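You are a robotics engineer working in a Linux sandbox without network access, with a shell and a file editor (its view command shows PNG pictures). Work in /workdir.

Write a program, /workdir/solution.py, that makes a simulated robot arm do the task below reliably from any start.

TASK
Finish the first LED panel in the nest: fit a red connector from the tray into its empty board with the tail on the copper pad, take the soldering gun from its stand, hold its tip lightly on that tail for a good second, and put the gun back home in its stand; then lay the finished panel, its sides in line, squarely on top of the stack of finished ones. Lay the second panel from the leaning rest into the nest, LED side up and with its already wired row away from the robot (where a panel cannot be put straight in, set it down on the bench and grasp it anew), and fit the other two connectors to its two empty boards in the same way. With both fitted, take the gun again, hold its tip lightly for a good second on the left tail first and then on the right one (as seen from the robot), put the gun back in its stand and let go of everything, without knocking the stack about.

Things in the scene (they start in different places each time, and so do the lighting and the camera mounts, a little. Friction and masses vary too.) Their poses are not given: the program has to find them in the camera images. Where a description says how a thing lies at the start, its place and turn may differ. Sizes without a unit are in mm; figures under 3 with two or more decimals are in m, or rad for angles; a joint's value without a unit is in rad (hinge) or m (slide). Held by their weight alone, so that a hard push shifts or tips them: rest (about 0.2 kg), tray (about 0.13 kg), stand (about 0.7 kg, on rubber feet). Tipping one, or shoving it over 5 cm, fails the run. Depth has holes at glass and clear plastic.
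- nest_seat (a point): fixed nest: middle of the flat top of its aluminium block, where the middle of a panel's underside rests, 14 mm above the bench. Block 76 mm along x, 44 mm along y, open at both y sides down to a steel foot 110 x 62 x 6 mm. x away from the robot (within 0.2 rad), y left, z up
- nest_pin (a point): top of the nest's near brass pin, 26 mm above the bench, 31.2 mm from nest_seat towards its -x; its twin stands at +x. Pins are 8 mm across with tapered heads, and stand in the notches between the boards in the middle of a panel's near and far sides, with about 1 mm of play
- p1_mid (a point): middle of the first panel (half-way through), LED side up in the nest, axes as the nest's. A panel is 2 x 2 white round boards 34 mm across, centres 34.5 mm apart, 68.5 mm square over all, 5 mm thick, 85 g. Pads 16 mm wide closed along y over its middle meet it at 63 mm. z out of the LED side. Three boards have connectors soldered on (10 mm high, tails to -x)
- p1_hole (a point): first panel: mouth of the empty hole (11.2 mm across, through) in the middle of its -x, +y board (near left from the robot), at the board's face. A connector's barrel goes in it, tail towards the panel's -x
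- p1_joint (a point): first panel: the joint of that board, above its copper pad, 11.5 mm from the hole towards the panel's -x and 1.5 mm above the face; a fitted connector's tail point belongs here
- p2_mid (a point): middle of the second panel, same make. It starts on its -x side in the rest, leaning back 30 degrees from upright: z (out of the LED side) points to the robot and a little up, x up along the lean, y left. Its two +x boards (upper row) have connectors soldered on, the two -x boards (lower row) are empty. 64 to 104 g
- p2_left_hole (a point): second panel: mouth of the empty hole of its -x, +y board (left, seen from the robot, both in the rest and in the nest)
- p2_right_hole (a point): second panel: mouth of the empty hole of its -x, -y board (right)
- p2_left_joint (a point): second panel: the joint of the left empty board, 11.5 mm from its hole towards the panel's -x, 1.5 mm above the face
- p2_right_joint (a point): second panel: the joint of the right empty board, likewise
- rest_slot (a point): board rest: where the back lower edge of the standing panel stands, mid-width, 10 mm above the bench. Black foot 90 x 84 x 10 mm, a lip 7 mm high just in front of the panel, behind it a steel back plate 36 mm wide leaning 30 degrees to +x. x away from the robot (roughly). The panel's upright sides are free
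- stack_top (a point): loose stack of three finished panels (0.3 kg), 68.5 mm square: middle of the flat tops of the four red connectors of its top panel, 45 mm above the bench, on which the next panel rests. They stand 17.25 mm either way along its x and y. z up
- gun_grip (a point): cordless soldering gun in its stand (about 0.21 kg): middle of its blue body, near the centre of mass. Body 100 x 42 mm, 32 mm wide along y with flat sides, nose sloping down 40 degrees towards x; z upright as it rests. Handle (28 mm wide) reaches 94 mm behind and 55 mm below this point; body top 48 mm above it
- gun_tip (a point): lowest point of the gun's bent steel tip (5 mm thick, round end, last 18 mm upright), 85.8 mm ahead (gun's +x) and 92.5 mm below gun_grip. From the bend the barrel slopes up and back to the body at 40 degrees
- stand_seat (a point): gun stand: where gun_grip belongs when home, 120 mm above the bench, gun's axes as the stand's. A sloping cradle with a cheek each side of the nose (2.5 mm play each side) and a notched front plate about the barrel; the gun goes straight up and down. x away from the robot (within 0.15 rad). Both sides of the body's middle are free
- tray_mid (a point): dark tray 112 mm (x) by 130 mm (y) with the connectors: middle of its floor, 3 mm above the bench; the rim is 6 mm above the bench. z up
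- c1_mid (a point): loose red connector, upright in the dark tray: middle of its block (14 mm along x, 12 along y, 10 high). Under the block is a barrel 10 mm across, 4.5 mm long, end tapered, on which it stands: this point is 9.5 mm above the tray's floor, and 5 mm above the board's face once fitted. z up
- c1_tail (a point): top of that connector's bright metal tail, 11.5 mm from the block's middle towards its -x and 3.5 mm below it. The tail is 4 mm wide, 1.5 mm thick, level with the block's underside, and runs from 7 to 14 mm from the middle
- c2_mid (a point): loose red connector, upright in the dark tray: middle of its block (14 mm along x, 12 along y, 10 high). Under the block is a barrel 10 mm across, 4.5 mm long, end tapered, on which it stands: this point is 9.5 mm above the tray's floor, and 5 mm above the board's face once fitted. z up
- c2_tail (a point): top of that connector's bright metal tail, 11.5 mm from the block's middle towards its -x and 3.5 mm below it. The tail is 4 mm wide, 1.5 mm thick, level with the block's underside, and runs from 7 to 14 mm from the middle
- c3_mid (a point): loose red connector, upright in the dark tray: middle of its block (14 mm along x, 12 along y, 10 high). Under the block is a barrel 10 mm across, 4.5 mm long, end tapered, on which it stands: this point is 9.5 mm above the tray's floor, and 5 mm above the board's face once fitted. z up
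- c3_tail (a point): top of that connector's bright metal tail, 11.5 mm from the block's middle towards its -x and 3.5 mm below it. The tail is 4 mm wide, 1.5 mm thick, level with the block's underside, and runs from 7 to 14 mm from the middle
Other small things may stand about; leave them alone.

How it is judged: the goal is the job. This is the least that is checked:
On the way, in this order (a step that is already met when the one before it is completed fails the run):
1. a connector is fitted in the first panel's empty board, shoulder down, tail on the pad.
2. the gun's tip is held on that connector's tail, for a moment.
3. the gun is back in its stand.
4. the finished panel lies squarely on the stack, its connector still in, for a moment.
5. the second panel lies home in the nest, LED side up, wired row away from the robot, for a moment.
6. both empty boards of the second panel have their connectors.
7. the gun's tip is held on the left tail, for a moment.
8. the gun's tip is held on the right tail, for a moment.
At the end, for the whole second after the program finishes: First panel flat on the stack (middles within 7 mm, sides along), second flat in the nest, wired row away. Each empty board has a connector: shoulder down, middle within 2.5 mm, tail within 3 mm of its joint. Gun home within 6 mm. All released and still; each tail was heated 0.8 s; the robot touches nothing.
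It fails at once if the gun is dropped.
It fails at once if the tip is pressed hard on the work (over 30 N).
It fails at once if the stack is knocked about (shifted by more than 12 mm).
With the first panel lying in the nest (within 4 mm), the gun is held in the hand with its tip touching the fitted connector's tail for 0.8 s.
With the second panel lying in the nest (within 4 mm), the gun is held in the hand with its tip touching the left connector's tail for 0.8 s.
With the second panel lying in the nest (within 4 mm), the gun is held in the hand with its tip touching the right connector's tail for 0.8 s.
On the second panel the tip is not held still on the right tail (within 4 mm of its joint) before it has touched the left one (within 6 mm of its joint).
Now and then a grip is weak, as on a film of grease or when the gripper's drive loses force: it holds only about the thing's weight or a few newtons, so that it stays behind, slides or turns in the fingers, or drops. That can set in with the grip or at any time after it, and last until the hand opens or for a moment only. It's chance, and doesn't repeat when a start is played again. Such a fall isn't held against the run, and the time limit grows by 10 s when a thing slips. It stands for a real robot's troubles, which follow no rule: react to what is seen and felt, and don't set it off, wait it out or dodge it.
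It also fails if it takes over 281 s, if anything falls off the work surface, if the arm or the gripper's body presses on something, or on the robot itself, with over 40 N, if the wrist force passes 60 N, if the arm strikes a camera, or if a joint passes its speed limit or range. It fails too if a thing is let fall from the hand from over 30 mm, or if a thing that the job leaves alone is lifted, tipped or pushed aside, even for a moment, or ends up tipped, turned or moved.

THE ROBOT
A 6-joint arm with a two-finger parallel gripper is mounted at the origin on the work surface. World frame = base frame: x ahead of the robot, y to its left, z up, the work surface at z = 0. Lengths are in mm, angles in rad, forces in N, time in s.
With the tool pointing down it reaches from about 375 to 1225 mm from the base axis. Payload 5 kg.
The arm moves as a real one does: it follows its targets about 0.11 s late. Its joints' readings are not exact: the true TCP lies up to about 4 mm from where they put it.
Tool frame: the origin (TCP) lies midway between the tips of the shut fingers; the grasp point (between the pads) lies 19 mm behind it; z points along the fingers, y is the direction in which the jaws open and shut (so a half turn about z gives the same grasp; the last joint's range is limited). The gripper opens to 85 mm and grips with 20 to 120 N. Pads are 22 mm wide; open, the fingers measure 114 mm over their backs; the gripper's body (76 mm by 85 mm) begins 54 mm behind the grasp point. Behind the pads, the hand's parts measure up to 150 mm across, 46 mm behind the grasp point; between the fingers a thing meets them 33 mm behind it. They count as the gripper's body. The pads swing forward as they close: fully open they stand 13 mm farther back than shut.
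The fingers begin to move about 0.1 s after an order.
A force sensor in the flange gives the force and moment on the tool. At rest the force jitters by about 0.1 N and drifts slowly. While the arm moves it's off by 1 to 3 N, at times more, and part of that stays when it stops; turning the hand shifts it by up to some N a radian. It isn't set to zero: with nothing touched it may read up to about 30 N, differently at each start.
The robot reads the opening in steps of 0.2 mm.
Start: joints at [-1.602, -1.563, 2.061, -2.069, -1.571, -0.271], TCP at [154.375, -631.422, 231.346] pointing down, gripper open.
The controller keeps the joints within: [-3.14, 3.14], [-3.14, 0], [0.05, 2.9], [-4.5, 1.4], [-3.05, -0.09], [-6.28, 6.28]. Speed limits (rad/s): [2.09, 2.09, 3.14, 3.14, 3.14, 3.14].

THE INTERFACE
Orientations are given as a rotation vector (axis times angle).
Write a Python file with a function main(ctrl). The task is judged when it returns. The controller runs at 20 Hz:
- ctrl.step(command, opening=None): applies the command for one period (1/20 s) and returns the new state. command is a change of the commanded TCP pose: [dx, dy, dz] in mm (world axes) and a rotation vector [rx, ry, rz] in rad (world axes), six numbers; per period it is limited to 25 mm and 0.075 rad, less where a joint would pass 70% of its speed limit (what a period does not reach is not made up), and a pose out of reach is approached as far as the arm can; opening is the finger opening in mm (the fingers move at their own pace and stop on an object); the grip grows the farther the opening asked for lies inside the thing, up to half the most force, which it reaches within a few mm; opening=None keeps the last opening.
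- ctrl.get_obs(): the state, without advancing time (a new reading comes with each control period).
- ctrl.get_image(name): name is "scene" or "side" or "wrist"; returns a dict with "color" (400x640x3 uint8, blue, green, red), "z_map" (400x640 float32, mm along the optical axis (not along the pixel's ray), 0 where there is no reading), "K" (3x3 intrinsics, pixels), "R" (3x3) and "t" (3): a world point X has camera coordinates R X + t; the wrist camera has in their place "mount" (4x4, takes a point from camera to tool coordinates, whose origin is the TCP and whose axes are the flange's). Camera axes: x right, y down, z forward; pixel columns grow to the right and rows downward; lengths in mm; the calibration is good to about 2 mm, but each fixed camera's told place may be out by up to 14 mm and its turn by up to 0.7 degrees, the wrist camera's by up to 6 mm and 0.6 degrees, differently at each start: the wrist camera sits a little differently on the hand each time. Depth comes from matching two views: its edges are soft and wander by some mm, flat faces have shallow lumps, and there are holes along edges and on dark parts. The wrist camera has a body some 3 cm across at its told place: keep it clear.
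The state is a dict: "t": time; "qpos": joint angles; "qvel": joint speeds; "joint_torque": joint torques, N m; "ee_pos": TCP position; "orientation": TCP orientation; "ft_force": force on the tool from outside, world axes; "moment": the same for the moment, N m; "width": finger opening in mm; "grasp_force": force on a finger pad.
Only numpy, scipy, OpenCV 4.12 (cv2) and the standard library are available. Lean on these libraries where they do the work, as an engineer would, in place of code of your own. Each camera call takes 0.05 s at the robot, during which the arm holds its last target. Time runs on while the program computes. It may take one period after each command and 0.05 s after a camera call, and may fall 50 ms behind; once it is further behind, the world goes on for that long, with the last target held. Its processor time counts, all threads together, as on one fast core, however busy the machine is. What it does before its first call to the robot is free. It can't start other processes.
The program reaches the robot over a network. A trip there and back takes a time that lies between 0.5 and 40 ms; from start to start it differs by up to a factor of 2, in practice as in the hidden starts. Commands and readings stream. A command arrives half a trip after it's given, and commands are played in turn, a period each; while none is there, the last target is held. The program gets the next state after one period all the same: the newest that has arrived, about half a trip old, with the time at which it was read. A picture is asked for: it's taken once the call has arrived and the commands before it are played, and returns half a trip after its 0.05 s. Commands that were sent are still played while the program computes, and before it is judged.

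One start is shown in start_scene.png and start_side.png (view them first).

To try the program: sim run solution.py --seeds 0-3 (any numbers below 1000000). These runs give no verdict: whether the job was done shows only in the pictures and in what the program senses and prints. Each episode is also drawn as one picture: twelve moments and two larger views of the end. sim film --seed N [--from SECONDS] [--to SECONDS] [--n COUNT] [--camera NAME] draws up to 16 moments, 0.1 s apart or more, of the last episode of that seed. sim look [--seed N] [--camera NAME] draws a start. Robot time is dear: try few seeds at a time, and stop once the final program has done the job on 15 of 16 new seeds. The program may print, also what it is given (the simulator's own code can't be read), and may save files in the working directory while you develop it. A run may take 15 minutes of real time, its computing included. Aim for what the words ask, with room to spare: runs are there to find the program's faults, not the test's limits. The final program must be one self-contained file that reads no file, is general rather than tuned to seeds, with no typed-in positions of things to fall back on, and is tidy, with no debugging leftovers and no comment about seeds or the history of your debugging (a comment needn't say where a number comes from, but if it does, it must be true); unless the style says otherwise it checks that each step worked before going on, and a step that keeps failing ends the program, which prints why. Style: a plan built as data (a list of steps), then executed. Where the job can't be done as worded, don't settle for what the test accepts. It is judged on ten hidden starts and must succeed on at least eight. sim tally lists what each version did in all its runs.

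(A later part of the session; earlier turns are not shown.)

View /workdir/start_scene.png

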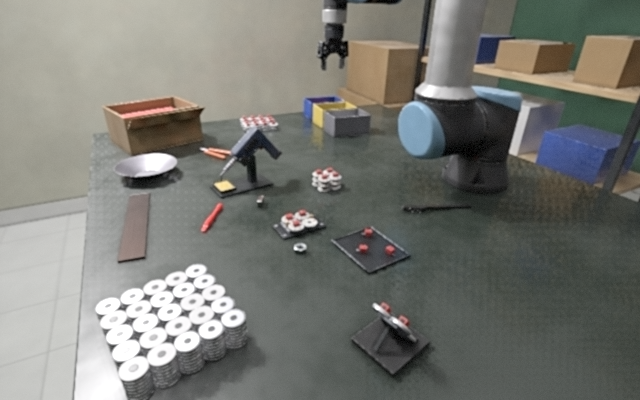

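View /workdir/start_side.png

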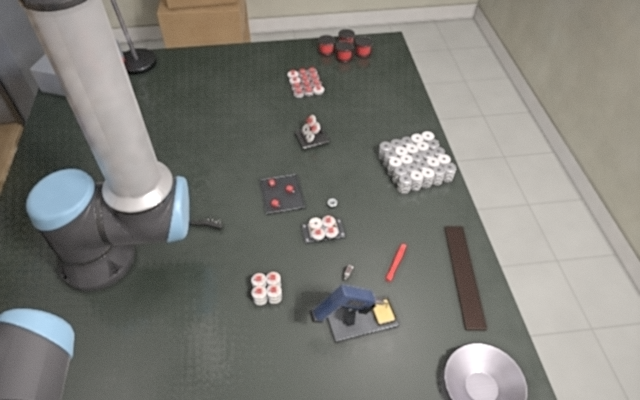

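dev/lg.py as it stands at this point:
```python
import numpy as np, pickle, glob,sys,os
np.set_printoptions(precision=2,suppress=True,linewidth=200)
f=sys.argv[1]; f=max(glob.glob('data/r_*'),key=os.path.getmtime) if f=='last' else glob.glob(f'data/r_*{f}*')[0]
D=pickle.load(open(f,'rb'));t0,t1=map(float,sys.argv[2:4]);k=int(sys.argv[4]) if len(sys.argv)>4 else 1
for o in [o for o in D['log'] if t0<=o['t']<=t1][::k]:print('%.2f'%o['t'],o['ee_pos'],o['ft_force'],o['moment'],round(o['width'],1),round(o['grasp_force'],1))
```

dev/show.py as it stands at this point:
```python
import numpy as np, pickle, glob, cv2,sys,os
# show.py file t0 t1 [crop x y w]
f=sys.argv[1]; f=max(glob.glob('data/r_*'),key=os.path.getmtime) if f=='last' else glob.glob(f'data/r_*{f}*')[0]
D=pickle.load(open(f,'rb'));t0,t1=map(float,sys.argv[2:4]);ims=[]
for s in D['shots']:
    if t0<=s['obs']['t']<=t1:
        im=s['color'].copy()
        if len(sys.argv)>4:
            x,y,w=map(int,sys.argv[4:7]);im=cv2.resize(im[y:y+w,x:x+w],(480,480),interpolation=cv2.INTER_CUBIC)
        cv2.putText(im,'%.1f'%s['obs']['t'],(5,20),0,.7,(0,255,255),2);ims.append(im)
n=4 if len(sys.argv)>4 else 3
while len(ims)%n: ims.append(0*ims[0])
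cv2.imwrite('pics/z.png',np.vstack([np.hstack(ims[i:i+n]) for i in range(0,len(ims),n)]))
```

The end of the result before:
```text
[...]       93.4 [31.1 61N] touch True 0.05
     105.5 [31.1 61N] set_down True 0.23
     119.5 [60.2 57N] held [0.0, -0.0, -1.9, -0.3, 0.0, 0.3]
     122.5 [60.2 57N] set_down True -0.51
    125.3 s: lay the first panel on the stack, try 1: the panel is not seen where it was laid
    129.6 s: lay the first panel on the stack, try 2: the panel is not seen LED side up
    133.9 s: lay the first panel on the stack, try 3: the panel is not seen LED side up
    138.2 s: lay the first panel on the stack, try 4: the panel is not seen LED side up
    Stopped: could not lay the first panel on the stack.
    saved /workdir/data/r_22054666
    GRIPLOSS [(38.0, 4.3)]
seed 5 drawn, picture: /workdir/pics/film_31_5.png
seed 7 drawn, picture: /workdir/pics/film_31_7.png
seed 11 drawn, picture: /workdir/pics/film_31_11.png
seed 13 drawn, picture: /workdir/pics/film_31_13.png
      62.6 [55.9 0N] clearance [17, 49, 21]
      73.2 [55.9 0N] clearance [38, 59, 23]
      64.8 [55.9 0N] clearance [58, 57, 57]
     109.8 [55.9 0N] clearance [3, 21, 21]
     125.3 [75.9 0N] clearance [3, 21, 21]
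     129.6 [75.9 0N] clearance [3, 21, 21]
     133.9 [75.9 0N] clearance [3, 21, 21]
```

```bash
cd /workdir; awk '/^seed 13: /,0' logs/c.txt | sed -n '1,200p' | grep -v "==" | cut -c1-140 | sed -n '5,75p'; awk '/^seed 7: /,/^seed 11/' logs/c.txt | awk '($1>35&&$1<46)||($1>144&&$1<168)' | cut -c1-140; python3 dev/lg.py 22068509 149.6 154.3 3;  python3 dev/show.py 22054666 109 130
```

View /workdir/pics/z.png

```text
      17.5 [85.5 0N] mount [80.1, -20.6, -138.8, -14.2, -14.5, 89.0] 1.0001 [20, 19, 20, 20, 20, 20, 20] [574.3, 25.7, 17.1, 0.0, 0.0, -5.6]
      17.6 [85.5 0N] panel [574.3, 25.7, 17.1, -0.2, -0.3, -5.6]
      17.6 [85.5 0N]   fitted (-17.25, -17.25) [0.0, 0.1, 0.0, 0.0, 0.0, 0.7]
      19.5 [85.5 0N] tray [([583.6, 188.0, 14.0, 0.0, 0.0, 164.9], 0.44, 2.8), ([533.4, 152.1, 14.0, -0.0, -0.0, -158.3], 0.26, 4.4), ([531.
      23.1 [24.0 0N] close [0.5, -0.2, -0.7, 0.0, 0.0, 0.7]
    28.3 s: fit the first panel's connector, try 1: the connector is no longer in the hand
      29.4 [4.0 0N] panel [574.4, 25.6, 17.1, -0.4, -0.4, -5.6]
      29.4 [4.0 0N]   fitted (-17.25, -17.25) [0.1, 0.1, 0.1, 0.0, 0.0, 0.0]
      31.2 [4.0 0N] tray [([583.6, 188.0, 14.2, 0.0, 0.0, 164.8], 0.42, 2.5), ([533.4, 152.0, 13.9, -0.0, -0.0, -156.3], 0.24, 4.4), ([531.5
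      34.8 [24.0 0N] close [0.5, -0.2, -0.6, 0.0, 0.0, 1.1]
      40.3 [12.0 3N] held [0.3, 0.0, 0.3, -0.0, -0.8, 0.0]
      43.4 [12.0 3N] set_down False -1.29
      45.5 [19.1 0N] panel [574.3, 25.7, 17.1, -0.3, -0.3, -5.6]
      45.5 [19.1 0N]   fitted (-17.25, 17.25) [-0.2, 0.0, 0.3, 0.0, 0.0, -1.1]
      45.5 [19.1 0N]   fitted (-17.25, -17.25) [0.2, 0.1, 0.2, 0.0, 0.0, 0.4]
      48.1 [55.9 0N] gun [568.9, -256.7, 122.0, -0.4, -0.7, 0.1]
      48.9 [55.9 0N] gun [568.9, -256.9, 122.2, -0.9, -0.8, 0.9]
      52.9 [31.5 34N] held gun [0.1, -0.0, -0.6, 0.0, -0.3, 0.0]
      54.5 [31.5 34N] held gun [0.1, 0.0, -0.5, -0.0, -0.3, -0.0]
      54.5 [31.5 34N] tip [356.12  62.4 ] [86.8   0.3  93.68] [86.37  0.   93.54]
      58.0 [31.5 34N] held gun [-0.4, 0.0, 0.4, 0.0, 0.0, -0.0]
      58.0 [31.5 34N] moved [-0.4   0.   -0.33]
      58.0 [31.5 34N] drift [0.3, -0.4, 0.8, 0.0, 0.0, 1.7]
      62.6 [31.5 32N] touch False -2.52
      62.6 [31.5 32N] heated False -2.52 [-0.57  0.17  1.24]
    63.2 s: heat the first panel's tail, try 1: the tip did not rest on the tail
      67.0 [31.5 34N] held gun [0.6, -0.0, -0.6, 0.0, -2.4, 0.0]
      68.3 [31.5 34N] held gun [-0.0, -0.0, -0.0, -0.0, -0.1, -0.0]
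      69.6 [31.5 34N] held gun [0.0, -0.0, -0.0, -0.0, -0.0, -0.0]
      72.9 [31.5 34N] set_down True -0.07
      75.7 [55.9 0N] gun [568.8, -256.9, 122.2, -0.9, -0.8, 1.1]
      78.2 [55.9 0N] panel [575.8, 25.3, 17.2, -0.5, -0.2, -5.7]
      78.2 [55.9 0N]   fitted (-17.25, 17.25) [0.8, 0.4, -0.0, 0.0, 0.0, 2.5]
      78.2 [55.9 0N]   fitted (-17.25, -17.25) [0.1, 0.1, 0.1, 0.0, 0.0, 0.3]
      80.8 [55.9 0N] gun [568.8, -256.7, 122.3, -0.9, -0.8, 1.0]
      84.8 [31.1 61N] held gun [0.1, 0.0, -0.6, 0.0, -0.4, 0.0]
      86.4 [31.1 61N] held gun [0.1, 0.0, -0.5, -0.0, -0.2, -0.0]
      86.4 [31.1 61N] tip [357.34  62.06] [86.99  1.04 93.95] [86.28 -0.   93.71]
      89.9 [31.1 61N] held gun [-0.4, 0.0, 0.4, 0.0, -0.2, 0.0]
      89.9 [31.1 61N] moved [-0.09 -0.   -0.68]
      89.9 [31.1 61N] drift [0.4, -0.6, 1.2, 0.0, 0.0, 0.7]
      93.4 [31.1 61N] touch True 0.05
      94.9 [31.1 61N] heated True -0.14 [ 0.05 -0.5   2.26]
      96.0 [31.1 61N] held gun [-0.4, 0.0, 0.4, -0.0, -0.2, -0.0]
      96.0 [31.1 61N] moved [-0.12 -0.   -0.65]
      99.9 [31.1 61N] held gun [-0.0, 0.0, -0.0, -0.0, -0.2, -0.0]
     101.1 [31.1 61N] held gun [-0.0, 0.0, 0.0, 0.0, 0.0, 0.0]
     102.4 [31.1 61N] held gun [0.0, 0.0, -0.0, -0.0, 0.0, -0.0]
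     105.5 [31.1 61N] set_down True 0.23
     108.1 [55.9 0N] gun [568.7, -256.9, 122.2, -1.0, -0.8, 0.9]
     109.8 [55.9 0N] stack [433.0, -183.8, 33.3, 0.0, 0.0, 2.4]
     109.8 [55.9 0N] clearance [3, 21, 21]
     112.2 [55.9 0N] panel [575.8, 25.3, 17.1, -0.4, -0.2, -5.7]
     112.2 [55.9 0N]   fitted (-17.25, 17.25) [0.9, 0.4, 0.3, 0.0, 0.0, 1.2]
     112.2 [55.9 0N]   fitted (-17.25, -17.25) [0.1, 0.2, 0.2, 0.0, 0.0, 0.2]
     119.5 [60.2 57N] held [0.0, -0.0, -1.9, -0.3, 0.0, 0.3]
     122.5 [60.2 57N] set_down True -0.51
     125.3 [75.9 0N] panel None
    125.3 s: lay the first panel on the stack, try 1: the panel is not seen where it was laid
     125.3 [75.9 0N] clearance [3, 21, 21]
     125.4 [75.9 0N] panel None
     129.6 [75.9 0N] panel None
    129.6 s: lay the first panel on the stack, try 2: the panel is not seen LED side up
     129.6 [75.9 0N] clearance [3, 21, 21]
     129.7 [75.9 0N] panel None
     133.9 [75.9 0N] panel None
    133.9 s: lay the first panel on the stack, try 3: the panel is not seen LED side up
     133.9 [75.9 0N] clearance [3, 21, 21]
     134.0 [75.9 0N] panel None
     138.2 [75.9 0N] panel None
    138.2 s: lay the first panel on the stack, try 4: the panel is not seen LED side up
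      38.4 [32.0 5N] held gun [-0.1, 0.0, -10.1, 0.0, -0.5, 0.0]
    38.4 s: take the gun, try 1: the gun slips in the fingers
      38.6 [32.0 5N] held gun [-0.0, 0.0, -10.0, 0.0, -0.5, -0.0]
      38.7 [32.0 5N] held gun [-0.0, 0.0, -0.0, -0.0, -0.0, -0.0]
      38.8 [32.0 5N] held gun [0.0, -0.0, -0.0, -0.0, 0.0, -0.0]
      41.3 [32.0 5N] set_down False -4.02
      43.7 [55.9 0N] gun [577.3, -306.4, 121.9, -0.8, -0.7, -7.6]
      43.7 [55.9 0N] == take the gun
      43.9 [55.9 0N] gun [577.3, -306.5, 121.8, -1.2, -0.5, -7.1]
     146.7 [31.1 61N] held gun [-0.3, -0.0, 0.3, 0.0, -0.1, 0.0]
     146.7 [31.1 61N] moved [-0.21  0.   -0.38]
     146.7 [31.1 61N] drift [0.1, -0.2, 0.5, 0.0, 0.0, 2.1]
     150.0 [31.1 61N] touch True 0.28
     154.2 [31.1 60N] heated False -1.22 [ 0.21 -0.17  0.42]
    154.7 s: heat the left tail, try 1: the tip did not rest on the tail
     158.7 [31.1 60N] held gun [0.4, 0.0, -0.3, 0.0, -1.3, 0.0]
     159.9 [31.1 60N] held gun [0.0, -0.0, 0.0, 0.0, 0.0, 0.0]
     161.2 [31.1 60N] held gun [-0.0, 0.0, 0.0, 0.0, -0.0, -0.0]
     164.6 [31.1 60N] set_down True -0.22
     167.3 [55.9 0N] gun [577.3, -306.4, 121.8, -1.1, -0.6, -7.3]
     167.3 [55.9 0N] == heat the left tail
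149.62 [463.53  56.59 115.53] [  1.71 -10.99  -0.41] [-0.25 -0.09 -0.14] 31.1 60.9
149.77 [463.54  56.59 115.23] [  2.36 -11.32  -0.73] [-0.25 -0.09 -0.15] 31.1 60.9
149.92 [463.56  56.58 114.95] [  1.86 -10.94   0.12] [-0.26 -0.09 -0.14] 31.1 60.8
150.07 [463.57  56.58 114.92] [  1.93 -10.52  -0.27] [-0.25 -0.11 -0.14] 31.1 60.7
150.22 [463.57  56.58 114.78] [  1.9  -10.48  -0.03] [-0.25 -0.08 -0.14] 31.1 60.6
150.37 [463.58  56.58 114.68] [  1.89 -10.49  -0.04] [-0.26 -0.09 -0.15] 31.1 60.6
150.52 [463.58  56.58 114.6 ] [  1.89 -10.72  -0.15] [-0.26 -0.09 -0.15] 31.1 60.5
150.67 [463.58  56.58 114.51] [  1.68 -10.69  -0.12] [-0.24 -0.09 -0.14] 31.1 60.4
150.82 [463.57  56.58 114.41] [  1.56 -10.67  -0.  ] [-0.25 -0.09 -0.15] 31.1 60.3
150.97 [463.58  56.58 114.31] [  1.49 -10.89  -0.21] [-0.25 -0.09 -0.14] 31.1 60.3
151.12 [463.57  56.58 114.21] [  1.66 -10.75  -0.06] [-0.25 -0.09 -0.14] 31.1 60.2
151.27 [463.57  56.58 114.11] [  1.56 -11.09  -0.28] [-0.23 -0.08 -0.15] 31.1 60.3
151.42 [463.57  56.58 114.01] [  1.48 -11.    -0.05] [-0.26 -0.09 -0.15] 31.1 60.2
151.57 [463.57  56.58 113.91] [  1.73 -10.82   0.15] [-0.25 -0.1  -0.14] 31.1 60.1
151.72 [463.57  56.58 113.83] [  1.45 -10.73   0.02] [-0.24 -0.08 -0.14] 31.1 60.1
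151.87 [463.57  56.58 113.75] [  1.42 -10.75  -0.21] [-0.26 -0.07 -0.14] 31.1 60.0
152.02 [463.57  56.58 113.67] [  1.54 -10.72  -0.04] [-0.24 -0.08 -0.14] 31.1 60.0
152.17 [463.57  56.58 113.58] [  1.46 -10.93  -0.27] [-0.25 -0.07 -0.13] 31.1 59.9
152.32 [463.57  56.58 113.47] [  1.28 -10.64  -0.35] [-0.25 -0.07 -0.14] 31.1 59.9
152.47 [463.57  56.58 113.36] [  1.34 -10.61  -0.42] [-0.24 -0.08 -0.14] 31.1 59.8
152.62 [463.57  56.58 113.32] [  1.38 -10.49  -0.56] [-0.25 -0.08 -0.14] 31.1 59.7
152.77 [463.57  56.58 113.32] [  1.64 -10.67  -0.45] [-0.24 -0.08 -0.14] 31.1 59.7
152.92 [463.57  56.58 113.32] [  1.57 -10.79  -0.65] [-0.24 -0.07 -0.14] 31.1 59.7
153.07 [463.57  56.58 113.32] [  1.61 -10.62  -0.81] [-0.26 -0.09 -0.14] 31.1 59.7
153.22 [463.57  56.58 113.32] [  1.52 -10.8   -0.65] [-0.25 -0.08 -0.14] 31.1 59.7
153.37 [463.57  56.58 113.32] [  1.7  -10.76  -0.62] [-0.26 -0.08 -0.14] 31.1 59.7
153.52 [463.57  56.58 113.32] [  1.8  -10.64  -0.66] [-0.25 -0.08 -0.14] 31.1 59.7
153.67 [463.57  56.58 113.32] [  1.62 -10.8   -0.7 ] [-0.25 -0.09 -0.15] 31.1 59.7
153.82 [463.57  56.58 113.32] [  1.68 -10.67  -0.73] [-0.25 -0.09 -0.14] 31.1 59.7
153.97 [463.57  56.58 113.32] [  1.68 -10.79  -0.55] [-0.25 -0.08 -0.14] 31.1 59.7
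154.12 [463.57  56.58 113.32] [  1.65 -10.76  -0.71] [-0.25 -0.08 -0.14] 31.1 59.7
```

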